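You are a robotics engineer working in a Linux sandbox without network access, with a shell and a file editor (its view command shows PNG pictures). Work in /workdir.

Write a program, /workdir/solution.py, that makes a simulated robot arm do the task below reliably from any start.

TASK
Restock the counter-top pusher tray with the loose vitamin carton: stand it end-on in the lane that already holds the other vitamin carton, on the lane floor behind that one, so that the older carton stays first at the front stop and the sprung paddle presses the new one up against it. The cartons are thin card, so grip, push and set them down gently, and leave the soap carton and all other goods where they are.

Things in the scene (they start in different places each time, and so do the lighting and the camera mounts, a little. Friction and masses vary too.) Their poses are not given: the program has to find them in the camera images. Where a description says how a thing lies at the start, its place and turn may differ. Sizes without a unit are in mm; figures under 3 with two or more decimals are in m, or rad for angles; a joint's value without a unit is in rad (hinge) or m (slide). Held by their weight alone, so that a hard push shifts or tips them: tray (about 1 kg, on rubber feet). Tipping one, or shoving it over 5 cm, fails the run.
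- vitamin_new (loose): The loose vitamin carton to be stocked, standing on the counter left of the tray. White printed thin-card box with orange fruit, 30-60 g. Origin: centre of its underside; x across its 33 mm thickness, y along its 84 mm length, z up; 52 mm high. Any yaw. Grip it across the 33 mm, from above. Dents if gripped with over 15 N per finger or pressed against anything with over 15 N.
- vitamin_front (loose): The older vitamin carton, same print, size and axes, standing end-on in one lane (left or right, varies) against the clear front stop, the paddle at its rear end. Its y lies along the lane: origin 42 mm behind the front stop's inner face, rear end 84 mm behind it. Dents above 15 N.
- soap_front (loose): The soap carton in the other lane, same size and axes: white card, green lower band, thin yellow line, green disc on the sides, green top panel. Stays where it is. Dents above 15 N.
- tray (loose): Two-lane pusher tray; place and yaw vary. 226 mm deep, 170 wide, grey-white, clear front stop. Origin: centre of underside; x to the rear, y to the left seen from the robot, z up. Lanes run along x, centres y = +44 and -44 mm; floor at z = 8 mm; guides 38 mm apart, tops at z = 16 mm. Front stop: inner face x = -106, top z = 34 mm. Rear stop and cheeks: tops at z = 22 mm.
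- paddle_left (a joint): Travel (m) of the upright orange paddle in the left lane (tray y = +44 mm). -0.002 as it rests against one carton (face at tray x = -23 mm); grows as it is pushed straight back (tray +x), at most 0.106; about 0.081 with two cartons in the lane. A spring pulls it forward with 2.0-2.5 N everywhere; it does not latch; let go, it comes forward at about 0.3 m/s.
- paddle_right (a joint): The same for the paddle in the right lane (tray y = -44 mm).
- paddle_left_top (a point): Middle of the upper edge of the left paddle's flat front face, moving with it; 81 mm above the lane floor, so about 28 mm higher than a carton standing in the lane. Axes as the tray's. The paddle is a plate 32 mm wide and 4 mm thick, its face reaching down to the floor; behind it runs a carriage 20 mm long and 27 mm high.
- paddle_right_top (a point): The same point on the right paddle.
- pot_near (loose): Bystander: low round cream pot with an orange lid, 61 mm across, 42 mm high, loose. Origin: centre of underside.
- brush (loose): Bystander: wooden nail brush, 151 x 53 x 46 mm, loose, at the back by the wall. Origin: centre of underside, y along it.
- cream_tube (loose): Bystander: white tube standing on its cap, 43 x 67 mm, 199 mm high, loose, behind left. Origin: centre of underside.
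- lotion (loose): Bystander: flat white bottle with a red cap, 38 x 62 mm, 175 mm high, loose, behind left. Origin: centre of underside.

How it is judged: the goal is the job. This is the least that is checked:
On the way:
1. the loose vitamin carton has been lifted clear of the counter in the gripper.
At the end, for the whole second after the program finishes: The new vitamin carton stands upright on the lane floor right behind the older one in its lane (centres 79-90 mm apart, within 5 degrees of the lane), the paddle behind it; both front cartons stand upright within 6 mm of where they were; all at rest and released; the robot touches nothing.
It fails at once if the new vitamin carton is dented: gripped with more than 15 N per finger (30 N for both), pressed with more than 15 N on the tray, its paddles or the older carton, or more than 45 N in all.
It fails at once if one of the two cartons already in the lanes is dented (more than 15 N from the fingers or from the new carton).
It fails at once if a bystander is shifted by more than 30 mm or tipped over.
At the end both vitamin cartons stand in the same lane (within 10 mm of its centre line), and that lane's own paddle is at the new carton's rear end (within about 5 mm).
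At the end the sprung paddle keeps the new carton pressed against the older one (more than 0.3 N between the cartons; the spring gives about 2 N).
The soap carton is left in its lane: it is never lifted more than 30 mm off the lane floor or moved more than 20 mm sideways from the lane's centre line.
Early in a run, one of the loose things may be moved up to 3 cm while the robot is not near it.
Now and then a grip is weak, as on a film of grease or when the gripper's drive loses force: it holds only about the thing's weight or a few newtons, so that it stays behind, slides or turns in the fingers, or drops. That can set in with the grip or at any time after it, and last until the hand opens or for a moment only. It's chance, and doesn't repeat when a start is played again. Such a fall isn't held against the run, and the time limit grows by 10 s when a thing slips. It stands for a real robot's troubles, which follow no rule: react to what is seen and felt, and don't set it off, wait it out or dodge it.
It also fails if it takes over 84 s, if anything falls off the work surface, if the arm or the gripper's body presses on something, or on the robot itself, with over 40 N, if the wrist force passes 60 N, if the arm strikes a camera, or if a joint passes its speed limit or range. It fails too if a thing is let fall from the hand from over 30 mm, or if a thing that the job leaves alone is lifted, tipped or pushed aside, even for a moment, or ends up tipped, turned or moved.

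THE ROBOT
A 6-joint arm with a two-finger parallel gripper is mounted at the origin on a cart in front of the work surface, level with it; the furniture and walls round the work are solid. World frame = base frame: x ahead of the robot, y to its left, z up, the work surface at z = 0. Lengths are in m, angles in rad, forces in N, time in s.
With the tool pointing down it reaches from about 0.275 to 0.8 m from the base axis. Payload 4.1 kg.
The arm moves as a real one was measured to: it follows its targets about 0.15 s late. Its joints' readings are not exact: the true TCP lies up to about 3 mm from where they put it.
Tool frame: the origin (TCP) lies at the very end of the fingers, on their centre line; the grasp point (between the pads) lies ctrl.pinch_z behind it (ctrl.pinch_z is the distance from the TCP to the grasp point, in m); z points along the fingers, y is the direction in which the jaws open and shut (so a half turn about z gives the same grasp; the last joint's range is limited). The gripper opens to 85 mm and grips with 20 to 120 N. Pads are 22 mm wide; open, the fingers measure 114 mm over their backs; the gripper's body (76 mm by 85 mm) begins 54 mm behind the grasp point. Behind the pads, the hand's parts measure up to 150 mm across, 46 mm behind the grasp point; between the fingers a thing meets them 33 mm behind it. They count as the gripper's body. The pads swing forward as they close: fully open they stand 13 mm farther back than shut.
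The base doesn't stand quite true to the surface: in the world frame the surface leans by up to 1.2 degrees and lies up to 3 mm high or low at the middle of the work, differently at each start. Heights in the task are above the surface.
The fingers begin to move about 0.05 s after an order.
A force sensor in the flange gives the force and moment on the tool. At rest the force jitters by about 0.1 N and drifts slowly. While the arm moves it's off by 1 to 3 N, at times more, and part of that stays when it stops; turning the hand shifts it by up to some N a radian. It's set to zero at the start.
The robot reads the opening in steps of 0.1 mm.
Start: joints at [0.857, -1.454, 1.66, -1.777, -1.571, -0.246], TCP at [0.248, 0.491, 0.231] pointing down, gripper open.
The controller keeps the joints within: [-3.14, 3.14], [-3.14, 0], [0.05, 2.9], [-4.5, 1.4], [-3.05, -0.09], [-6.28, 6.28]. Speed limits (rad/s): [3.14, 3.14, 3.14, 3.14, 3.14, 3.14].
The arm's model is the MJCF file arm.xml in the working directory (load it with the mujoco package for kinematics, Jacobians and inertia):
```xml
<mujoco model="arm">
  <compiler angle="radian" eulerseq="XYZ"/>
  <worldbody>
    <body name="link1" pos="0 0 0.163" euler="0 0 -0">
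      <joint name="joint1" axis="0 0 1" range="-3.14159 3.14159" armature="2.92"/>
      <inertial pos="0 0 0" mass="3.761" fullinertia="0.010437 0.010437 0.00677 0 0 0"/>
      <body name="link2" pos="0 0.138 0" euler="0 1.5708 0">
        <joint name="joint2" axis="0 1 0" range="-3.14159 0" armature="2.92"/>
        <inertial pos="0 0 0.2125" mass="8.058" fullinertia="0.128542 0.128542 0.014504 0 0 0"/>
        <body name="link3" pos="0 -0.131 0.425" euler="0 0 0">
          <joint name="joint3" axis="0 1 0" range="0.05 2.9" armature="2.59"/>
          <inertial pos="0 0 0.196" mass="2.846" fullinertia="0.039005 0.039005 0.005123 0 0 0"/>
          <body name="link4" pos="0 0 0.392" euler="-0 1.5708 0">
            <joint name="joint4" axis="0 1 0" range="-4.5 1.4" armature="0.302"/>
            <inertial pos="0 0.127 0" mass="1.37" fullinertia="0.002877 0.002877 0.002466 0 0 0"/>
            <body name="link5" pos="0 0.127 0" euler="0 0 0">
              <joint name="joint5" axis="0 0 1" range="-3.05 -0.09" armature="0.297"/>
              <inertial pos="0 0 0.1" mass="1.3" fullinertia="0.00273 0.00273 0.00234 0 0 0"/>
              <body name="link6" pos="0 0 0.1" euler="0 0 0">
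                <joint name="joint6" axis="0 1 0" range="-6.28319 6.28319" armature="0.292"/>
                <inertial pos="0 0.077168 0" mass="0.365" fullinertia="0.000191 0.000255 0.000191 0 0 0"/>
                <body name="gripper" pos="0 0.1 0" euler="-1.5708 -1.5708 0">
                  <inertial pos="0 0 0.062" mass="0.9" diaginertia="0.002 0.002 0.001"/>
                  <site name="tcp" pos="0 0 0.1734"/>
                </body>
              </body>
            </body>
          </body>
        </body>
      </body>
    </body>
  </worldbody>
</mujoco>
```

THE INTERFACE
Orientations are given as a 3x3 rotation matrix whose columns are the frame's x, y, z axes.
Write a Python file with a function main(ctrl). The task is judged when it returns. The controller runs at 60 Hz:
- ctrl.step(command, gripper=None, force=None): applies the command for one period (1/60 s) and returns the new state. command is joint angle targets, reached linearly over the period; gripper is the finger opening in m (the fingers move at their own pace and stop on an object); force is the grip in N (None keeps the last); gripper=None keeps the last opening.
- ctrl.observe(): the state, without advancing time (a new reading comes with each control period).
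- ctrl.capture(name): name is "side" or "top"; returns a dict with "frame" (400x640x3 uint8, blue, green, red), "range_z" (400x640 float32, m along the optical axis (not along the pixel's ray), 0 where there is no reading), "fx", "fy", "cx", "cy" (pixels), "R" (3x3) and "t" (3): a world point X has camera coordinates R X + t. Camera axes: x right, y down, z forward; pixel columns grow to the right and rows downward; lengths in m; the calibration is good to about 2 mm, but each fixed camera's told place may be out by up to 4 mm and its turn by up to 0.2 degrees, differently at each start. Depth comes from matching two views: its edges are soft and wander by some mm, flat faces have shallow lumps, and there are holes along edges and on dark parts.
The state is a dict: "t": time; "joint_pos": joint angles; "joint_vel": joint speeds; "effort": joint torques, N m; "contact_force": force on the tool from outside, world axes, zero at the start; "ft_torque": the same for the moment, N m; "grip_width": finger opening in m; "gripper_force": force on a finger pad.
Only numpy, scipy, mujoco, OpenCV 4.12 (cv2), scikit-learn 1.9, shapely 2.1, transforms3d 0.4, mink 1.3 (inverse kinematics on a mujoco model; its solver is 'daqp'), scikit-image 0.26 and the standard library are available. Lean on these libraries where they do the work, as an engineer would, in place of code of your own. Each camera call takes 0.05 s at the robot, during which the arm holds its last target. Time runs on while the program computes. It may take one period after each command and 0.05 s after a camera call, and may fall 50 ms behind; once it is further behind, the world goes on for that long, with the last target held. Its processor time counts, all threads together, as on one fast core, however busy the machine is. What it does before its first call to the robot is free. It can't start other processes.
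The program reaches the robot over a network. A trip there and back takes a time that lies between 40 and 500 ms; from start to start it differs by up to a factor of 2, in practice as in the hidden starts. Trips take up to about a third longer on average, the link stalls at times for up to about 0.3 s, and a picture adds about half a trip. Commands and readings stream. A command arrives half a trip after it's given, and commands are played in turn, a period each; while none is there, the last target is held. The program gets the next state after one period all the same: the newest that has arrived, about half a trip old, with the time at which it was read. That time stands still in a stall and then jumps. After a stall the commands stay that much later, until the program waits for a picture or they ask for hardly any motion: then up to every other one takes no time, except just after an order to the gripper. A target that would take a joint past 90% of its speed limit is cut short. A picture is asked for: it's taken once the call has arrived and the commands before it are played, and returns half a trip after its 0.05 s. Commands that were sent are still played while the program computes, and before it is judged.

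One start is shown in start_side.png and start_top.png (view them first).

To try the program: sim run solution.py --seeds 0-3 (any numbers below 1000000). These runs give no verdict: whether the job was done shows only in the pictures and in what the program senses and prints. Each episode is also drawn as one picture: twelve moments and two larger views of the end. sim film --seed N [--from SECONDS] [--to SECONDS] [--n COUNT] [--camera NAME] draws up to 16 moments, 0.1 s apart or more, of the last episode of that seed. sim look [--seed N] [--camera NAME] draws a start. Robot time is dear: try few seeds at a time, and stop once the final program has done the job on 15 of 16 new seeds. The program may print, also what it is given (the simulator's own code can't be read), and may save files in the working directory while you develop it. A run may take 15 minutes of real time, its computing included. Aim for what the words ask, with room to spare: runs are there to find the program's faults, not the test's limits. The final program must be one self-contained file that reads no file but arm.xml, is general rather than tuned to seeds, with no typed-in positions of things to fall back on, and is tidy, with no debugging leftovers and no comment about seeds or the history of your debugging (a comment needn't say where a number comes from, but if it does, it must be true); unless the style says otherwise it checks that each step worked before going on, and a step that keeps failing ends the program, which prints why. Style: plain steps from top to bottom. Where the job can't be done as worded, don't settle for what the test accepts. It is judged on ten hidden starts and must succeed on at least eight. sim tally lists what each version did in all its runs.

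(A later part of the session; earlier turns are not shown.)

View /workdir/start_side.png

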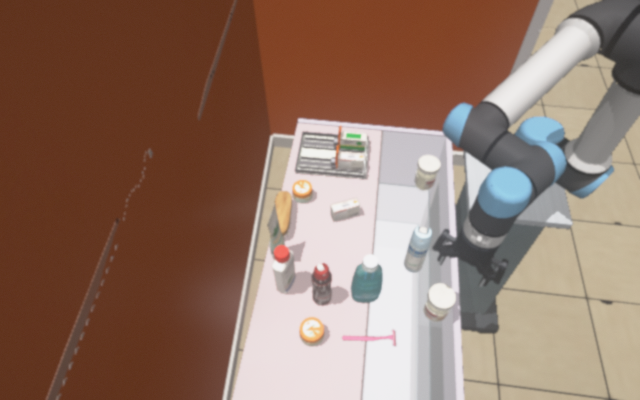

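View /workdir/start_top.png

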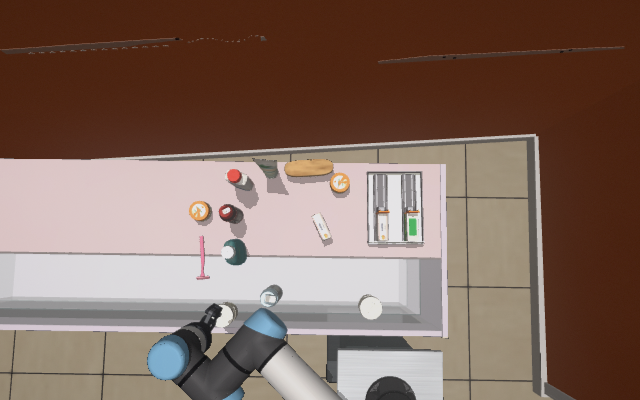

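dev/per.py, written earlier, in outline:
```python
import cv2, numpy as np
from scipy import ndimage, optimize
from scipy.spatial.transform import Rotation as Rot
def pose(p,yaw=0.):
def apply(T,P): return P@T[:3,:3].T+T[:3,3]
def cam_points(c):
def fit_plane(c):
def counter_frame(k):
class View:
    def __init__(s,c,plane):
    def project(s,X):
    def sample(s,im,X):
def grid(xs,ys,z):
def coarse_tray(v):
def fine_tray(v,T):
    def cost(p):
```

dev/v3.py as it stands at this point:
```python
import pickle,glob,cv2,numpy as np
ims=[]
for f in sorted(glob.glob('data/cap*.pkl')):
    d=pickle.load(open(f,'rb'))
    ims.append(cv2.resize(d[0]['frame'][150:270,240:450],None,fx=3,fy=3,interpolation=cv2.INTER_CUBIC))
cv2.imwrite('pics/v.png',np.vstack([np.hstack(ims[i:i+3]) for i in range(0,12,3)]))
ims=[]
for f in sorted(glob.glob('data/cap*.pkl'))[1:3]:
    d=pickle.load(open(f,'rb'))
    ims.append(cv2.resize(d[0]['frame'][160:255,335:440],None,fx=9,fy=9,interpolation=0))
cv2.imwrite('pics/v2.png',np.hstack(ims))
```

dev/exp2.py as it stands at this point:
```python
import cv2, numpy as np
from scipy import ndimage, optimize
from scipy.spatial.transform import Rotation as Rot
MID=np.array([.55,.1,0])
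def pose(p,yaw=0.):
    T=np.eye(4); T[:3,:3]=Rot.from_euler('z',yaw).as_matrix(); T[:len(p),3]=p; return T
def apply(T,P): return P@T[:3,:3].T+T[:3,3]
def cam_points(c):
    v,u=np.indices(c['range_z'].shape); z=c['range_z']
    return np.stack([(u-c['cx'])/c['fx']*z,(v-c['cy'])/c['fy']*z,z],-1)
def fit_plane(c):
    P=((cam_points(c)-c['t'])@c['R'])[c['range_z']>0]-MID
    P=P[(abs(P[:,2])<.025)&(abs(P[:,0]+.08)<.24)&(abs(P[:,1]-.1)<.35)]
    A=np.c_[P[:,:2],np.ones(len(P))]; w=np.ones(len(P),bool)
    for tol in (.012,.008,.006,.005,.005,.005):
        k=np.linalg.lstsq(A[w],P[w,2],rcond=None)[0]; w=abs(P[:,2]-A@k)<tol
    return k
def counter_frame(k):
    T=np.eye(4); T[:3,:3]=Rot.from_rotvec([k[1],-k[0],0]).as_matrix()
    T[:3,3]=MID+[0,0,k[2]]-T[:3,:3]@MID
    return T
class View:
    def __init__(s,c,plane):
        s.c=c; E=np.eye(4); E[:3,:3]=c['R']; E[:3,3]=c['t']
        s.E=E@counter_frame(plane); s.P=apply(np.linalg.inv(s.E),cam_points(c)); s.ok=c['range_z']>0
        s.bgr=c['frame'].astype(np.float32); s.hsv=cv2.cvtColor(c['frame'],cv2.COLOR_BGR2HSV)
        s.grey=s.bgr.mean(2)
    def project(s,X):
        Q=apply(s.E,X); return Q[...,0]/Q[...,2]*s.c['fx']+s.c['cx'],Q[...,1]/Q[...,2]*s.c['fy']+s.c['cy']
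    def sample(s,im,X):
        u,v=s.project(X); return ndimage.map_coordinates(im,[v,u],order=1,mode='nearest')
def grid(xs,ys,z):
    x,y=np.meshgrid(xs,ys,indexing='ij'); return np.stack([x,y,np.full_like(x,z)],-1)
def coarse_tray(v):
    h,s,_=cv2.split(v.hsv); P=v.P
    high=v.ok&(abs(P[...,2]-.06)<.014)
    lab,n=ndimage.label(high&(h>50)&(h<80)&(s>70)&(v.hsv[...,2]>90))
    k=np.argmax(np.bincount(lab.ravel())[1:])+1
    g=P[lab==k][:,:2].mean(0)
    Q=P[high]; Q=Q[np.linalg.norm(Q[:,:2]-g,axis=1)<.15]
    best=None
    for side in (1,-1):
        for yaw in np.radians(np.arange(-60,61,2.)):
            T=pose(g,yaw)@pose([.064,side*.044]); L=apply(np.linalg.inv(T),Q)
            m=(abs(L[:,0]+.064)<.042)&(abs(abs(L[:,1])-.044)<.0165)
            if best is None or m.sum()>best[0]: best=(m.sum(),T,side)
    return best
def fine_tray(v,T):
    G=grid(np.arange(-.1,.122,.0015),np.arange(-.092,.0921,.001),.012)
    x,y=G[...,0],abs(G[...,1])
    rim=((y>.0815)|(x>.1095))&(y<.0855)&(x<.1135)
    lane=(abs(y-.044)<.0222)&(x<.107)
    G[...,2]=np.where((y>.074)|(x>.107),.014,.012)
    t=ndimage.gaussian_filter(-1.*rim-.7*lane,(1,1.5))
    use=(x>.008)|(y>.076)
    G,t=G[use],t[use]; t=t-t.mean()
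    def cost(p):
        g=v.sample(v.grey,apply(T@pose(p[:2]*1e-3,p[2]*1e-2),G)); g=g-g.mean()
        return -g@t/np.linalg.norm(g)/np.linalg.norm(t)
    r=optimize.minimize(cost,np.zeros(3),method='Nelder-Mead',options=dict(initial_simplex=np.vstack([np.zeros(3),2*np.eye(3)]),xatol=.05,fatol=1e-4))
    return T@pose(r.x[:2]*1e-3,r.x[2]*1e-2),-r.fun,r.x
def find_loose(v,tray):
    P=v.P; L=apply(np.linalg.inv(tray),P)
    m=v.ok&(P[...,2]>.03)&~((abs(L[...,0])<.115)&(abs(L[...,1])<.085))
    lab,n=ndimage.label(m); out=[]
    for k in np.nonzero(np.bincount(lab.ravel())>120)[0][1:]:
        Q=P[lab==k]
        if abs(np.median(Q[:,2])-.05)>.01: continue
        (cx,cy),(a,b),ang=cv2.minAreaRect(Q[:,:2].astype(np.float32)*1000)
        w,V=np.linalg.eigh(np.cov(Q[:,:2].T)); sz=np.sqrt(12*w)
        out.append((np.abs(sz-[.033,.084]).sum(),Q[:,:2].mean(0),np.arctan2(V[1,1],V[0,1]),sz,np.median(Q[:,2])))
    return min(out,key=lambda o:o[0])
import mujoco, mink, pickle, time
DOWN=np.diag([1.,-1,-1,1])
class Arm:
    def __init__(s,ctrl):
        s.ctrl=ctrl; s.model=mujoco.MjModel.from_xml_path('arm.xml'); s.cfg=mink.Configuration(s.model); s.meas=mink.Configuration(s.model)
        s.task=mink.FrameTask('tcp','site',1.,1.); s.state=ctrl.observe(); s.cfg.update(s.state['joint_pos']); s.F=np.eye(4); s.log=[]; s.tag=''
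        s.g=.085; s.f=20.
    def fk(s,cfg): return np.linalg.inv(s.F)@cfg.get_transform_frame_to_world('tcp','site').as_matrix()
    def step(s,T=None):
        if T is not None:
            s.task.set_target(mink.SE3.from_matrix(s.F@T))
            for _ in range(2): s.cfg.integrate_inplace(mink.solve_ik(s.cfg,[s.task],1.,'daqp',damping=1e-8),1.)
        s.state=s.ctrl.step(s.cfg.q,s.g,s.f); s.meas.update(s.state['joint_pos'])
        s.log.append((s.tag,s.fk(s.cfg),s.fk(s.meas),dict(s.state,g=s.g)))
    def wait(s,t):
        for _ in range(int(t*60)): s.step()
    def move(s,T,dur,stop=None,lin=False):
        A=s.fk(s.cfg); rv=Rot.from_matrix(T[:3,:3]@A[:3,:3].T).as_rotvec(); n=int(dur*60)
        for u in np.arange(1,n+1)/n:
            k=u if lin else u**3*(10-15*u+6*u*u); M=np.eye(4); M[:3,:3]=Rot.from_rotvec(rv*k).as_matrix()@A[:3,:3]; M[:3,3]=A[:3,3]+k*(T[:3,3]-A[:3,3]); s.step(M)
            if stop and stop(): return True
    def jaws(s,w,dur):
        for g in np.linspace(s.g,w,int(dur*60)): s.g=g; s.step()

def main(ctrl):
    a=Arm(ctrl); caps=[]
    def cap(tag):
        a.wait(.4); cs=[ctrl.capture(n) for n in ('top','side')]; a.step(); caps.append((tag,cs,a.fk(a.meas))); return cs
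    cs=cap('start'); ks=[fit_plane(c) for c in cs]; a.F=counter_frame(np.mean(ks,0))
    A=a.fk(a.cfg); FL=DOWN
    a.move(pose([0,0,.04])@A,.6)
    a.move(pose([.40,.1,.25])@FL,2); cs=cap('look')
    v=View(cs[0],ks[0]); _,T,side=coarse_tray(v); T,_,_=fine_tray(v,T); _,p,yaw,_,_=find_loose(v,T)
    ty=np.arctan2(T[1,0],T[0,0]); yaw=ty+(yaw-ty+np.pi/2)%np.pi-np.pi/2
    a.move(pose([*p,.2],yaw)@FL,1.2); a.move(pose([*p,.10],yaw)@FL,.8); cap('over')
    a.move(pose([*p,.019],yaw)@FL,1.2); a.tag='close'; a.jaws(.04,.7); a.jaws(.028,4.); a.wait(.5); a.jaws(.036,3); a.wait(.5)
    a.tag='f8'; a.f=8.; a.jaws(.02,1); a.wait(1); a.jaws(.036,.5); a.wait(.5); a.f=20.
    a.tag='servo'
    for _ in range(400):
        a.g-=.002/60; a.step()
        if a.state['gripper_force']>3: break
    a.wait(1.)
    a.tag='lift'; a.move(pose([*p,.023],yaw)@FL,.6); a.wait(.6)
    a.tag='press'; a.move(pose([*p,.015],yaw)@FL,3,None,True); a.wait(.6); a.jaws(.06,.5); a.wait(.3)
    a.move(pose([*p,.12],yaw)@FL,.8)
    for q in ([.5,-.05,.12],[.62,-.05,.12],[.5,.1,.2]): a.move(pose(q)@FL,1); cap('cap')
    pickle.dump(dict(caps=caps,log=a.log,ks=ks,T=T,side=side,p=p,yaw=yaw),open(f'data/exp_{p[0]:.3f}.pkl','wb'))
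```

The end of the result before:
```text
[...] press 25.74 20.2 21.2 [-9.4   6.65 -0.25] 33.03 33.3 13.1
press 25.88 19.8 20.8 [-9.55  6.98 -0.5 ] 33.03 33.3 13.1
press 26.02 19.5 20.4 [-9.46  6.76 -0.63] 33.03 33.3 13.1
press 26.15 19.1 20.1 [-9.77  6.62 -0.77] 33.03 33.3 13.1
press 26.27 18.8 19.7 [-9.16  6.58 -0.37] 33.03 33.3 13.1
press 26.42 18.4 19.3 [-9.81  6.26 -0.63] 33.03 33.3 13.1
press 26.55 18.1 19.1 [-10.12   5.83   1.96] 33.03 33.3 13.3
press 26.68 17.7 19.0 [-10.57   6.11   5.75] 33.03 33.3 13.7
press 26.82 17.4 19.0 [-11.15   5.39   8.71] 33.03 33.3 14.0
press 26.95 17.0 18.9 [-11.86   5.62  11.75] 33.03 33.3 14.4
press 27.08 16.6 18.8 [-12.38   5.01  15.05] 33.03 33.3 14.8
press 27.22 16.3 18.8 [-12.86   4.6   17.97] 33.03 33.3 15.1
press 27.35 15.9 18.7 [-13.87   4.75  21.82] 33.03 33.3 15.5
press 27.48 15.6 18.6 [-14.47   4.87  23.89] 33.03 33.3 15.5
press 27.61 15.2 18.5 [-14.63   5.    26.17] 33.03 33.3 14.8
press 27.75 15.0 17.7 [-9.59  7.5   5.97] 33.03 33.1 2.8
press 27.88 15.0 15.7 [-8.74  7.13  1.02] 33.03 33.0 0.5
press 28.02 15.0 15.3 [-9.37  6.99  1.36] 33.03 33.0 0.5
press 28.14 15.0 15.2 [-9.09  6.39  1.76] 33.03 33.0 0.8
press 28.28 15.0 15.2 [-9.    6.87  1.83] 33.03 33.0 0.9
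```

```bash
cd /workdir; mkdir -p data/e2; mv data/exp_* data/e2; cat > dev/t2.py <<'E'
import sys,time; sys.path.insert(0,'dev')
from per import *
import pickle,glob
ims=[];caps=[]
def edge_yaw(v,p,yaw,sig):
    g=ndimage.gaussian_filter(v.grey,sig)
    G=grid(np.arange(-.036,.0361,.002),np.arange(-.028,.0281,.001),.052)
    A=np.radians(np.arange(-7,7.01,.2))
    return A,np.array([(np.diff(v.sample(g,apply(pose(p,yaw+a),G)).mean(0))**2).sum() for a in A])
for f in sorted(glob.glob('data/cap*.pkl')):
    d=pickle.load(open(f,'rb'))
    ks=[fit_plane(c) for c in d]
    vs=[View(c,k) for c,k in zip(d,ks)]
    T=coarse_tray(vs[0])[1]
    os=[find_loose(v,T) for v in vs[::2]]
    p=np.mean([o[1] for o in os],0); yaw=np.angle(np.mean([np.exp(2j*o[2]) for o in os]))/2
    r=[]
    for v in vs[:2]:
        for sig in (.01,.7,1.2):
            A,s=edge_yaw(v,p,yaw,sig); r.append(np.degrees(A[s.argmax()]))
    print(np.degrees(yaw).round(1),np.round(r,1))
    G=grid(np.arange(.06,-.06,-.0004),np.arange(.03,-.03,-.0004),.052)
    ims.append(np.vstack([np.stack([vv.sample(vv.bgr[...,i],apply(pose(p,yaw+np.radians(r[1])),G)) for i in range(3)],-1).astype(np.uint8) for vv in vs[:2]]))
    c=d[0]; q=c['R']@[.248,.491,.56]+c['t']; u=int(q[0]/q[2]*c['fx']+c['cx']); v=int(q[1]/q[2]*c['fy']+c['cy'])
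    caps.append(cv2.resize(cv2.getRectSubPix(c['frame'],(60,60),(u,v)),(150,150)))
cv2.imwrite('pics/v.png',np.vstack([np.hstack(ims),np.hstack(caps)]))
E
python dev/t2.py
```

View /workdir/pics/v.png

```text
77.8 [2.6 2.6 2.4 3.2 2.8 2. ]
-5.8 [ 1.6  1.6  1.6 -0.2 -0.4 -0.8]
-74.0 [-2.4 -2.2 -2.2 -3.  -3.  -3.4]
-1.7 [ 3.6  6.4 -7.   7.   7.   7. ]
87.2 [0.6 0.8 0.8 3.6 3.8 3.4]
87.2 [1.8 1.8 1.8 4.8 4.6 4.4]
-44.0 [ 0.4  0.6  0.8 -0.8 -1.2 -2.2]
27.6 [ 0.8  0.8  0.8 -0.4 -0.6 -1.2]
-34.8 [-0.6 -1.  -1.6 -4.8 -5.6 -6.6]
-73.5 [0.6 0.8 1.  0.  0.2 0.2]
-88.4 [0.6 0.6 0.6 0.2 0.6 1.2]
-48.0 [2.6 2.6 2.8 2.2 1.6 0.4]
```

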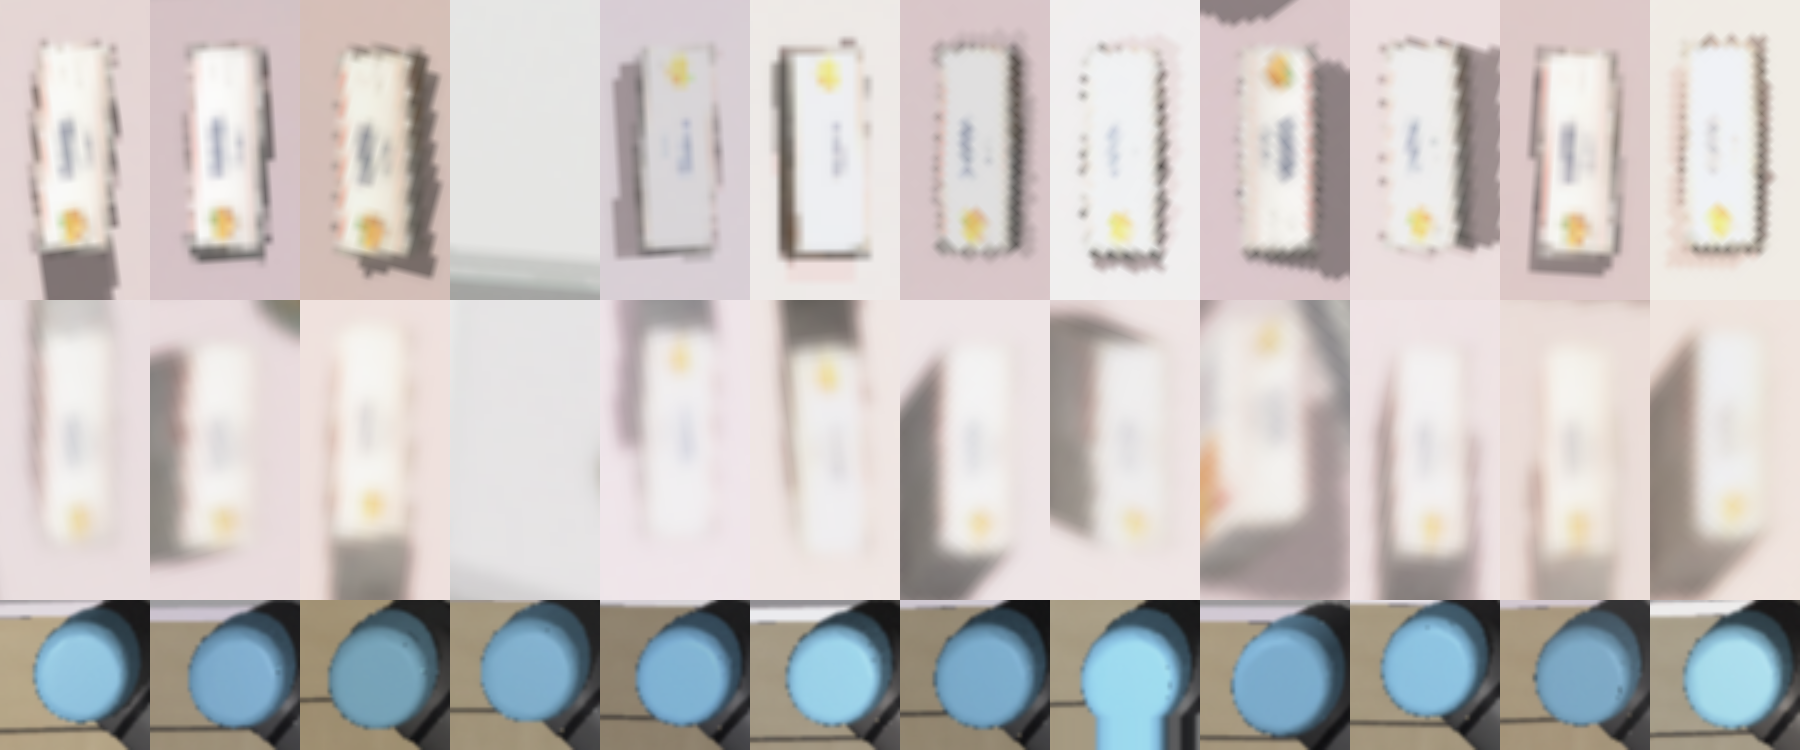

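```bash
cd /workdir; python - <<'E'
s=open('dev/exp2.py').read()
s=s[:s.index("    a.move(pose([*p,.019],yaw)@FL,1.2)")].replace("m=v.ok&(P[...,2]>.03)","m=v.ok&(P[...,0]>.4)&(P[...,0]<.75)&(P[...,2]>.03)")
s+='''
    a.jaws(.07,.2); C=pose([*p,.019],yaw); a.move(C@FL,1.2)
    for dy,ang in ((0,0),(.008,0),(0,3),(.005,0),(-.005,3),(.005,-3),(-.008,-3),(.008,-3),(-.010,5),(.010,5),(0,-1.5),(.003,2),(-.008,0)):
        C=C@pose([0,dy],np.radians(ang)); a.move(C@FL,.4); a.wait(.2); a.tag='c'
        a.jaws(.036,.7); a.jaws(.0327,.8); a.wait(.6); s=a.state
        print(dy,ang,round(s['grip_width']*1e3,1),round(s['gripper_force'],1),max(round(abs(l[3]['contact_force']-s['contact_force']).max(),1) for l in a.log[-120:]))
        a.jaws(.065,.4); a.wait(.2)
'''
open('dev/exp3.py','w').write(s)
E
sim run dev/exp3.py --seeds 1-3
```

```text
seed 1: ran (53.95 s, 0.06 s of it while the program computed)
  peaks (forces smoothed over 0.04 s; joint_speed as a share of its limit): {'wrist_N': 1.61, 'joint_speed': 0.77}
  printed:
    0 0 33.1 19.3 1.8
    0.008 0 32.9 7.9 1.0
    0 3 33.3 19.2 2.1
    0.005 0 33.0 12.4 1.6
    -0.005 3 33.0 16.7 1.5
    0.005 -3 32.9 7.9 1.5
    -0.008 -3 32.9 8.3 1.3
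    0.008 -3 32.9 7.8 1.3
    -0.01 5 32.9 8.0 1.1
    0.01 5 33.0 16.5 2.3
    0 -1.5 32.9 8.2 1.8
    0.003 2 33.0 12.9 2.0
    -0.008 0 32.9 8.0 1.4
seed 2: ran (53.57 s, 0.07 s of it while the program computed)
  peaks (forces smoothed over 0.04 s; joint_speed as a share of its limit): {'wrist_N': 2.69, 'joint_speed': 0.51}
  printed:
    0 0 32.9 9.3 2.1
    0.008 0 32.9 9.5 1.8
    0 3 33.4 19.2 3.1
    0.005 0 33.0 13.4 2.6
    -0.005 3 33.1 18.9 3.0
    0.005 -3 32.9 9.6 2.1
    -0.008 -3 32.9 9.5 2.4
    0.008 -3 32.9 9.4 2.4
    -0.01 5 32.9 9.3 2.0
    0.01 5 33.1 18.9 2.9
    0 -1.5 32.9 10.4 3.0
    0.003 2 33.0 15.5 3.2
    -0.008 0 32.9 9.5 2.7
seed 3: ran (53.9 s, 0.05 s of it while the program computed)
  peaks (forces smoothed over 0.04 s; joint_speed as a share of its limit): {'wrist_N': 1.22, 'joint_speed': 0.31}
  printed:
    0 0 32.9 6.7 0.8
    0.008 0 32.9 6.7 1.3
    0 3 32.9 6.7 1.4
    0.005 0 32.9 6.7 1.1
    -0.005 3 32.9 9.4 1.9
    0.005 -3 32.9 6.7 1.1
    -0.008 -3 32.9 6.7 1.0
    0.008 -3 32.9 6.7 1.2
    -0.01 5 32.9 6.7 1.0
    0.01 5 33.0 14.6 1.2
    0 -1.5 32.9 7.2 1.0
    0.003 2 33.0 12.7 1.3
    -0.008 0 32.9 6.7 1.0
seed 1 drawn, picture: /workdir/pics/film_20_1.png
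seed 2 drawn, picture: /workdir/pics/film_20_2.png
seed 3 drawn, picture: /workdir/pics/film_20_3.png
3 run
```

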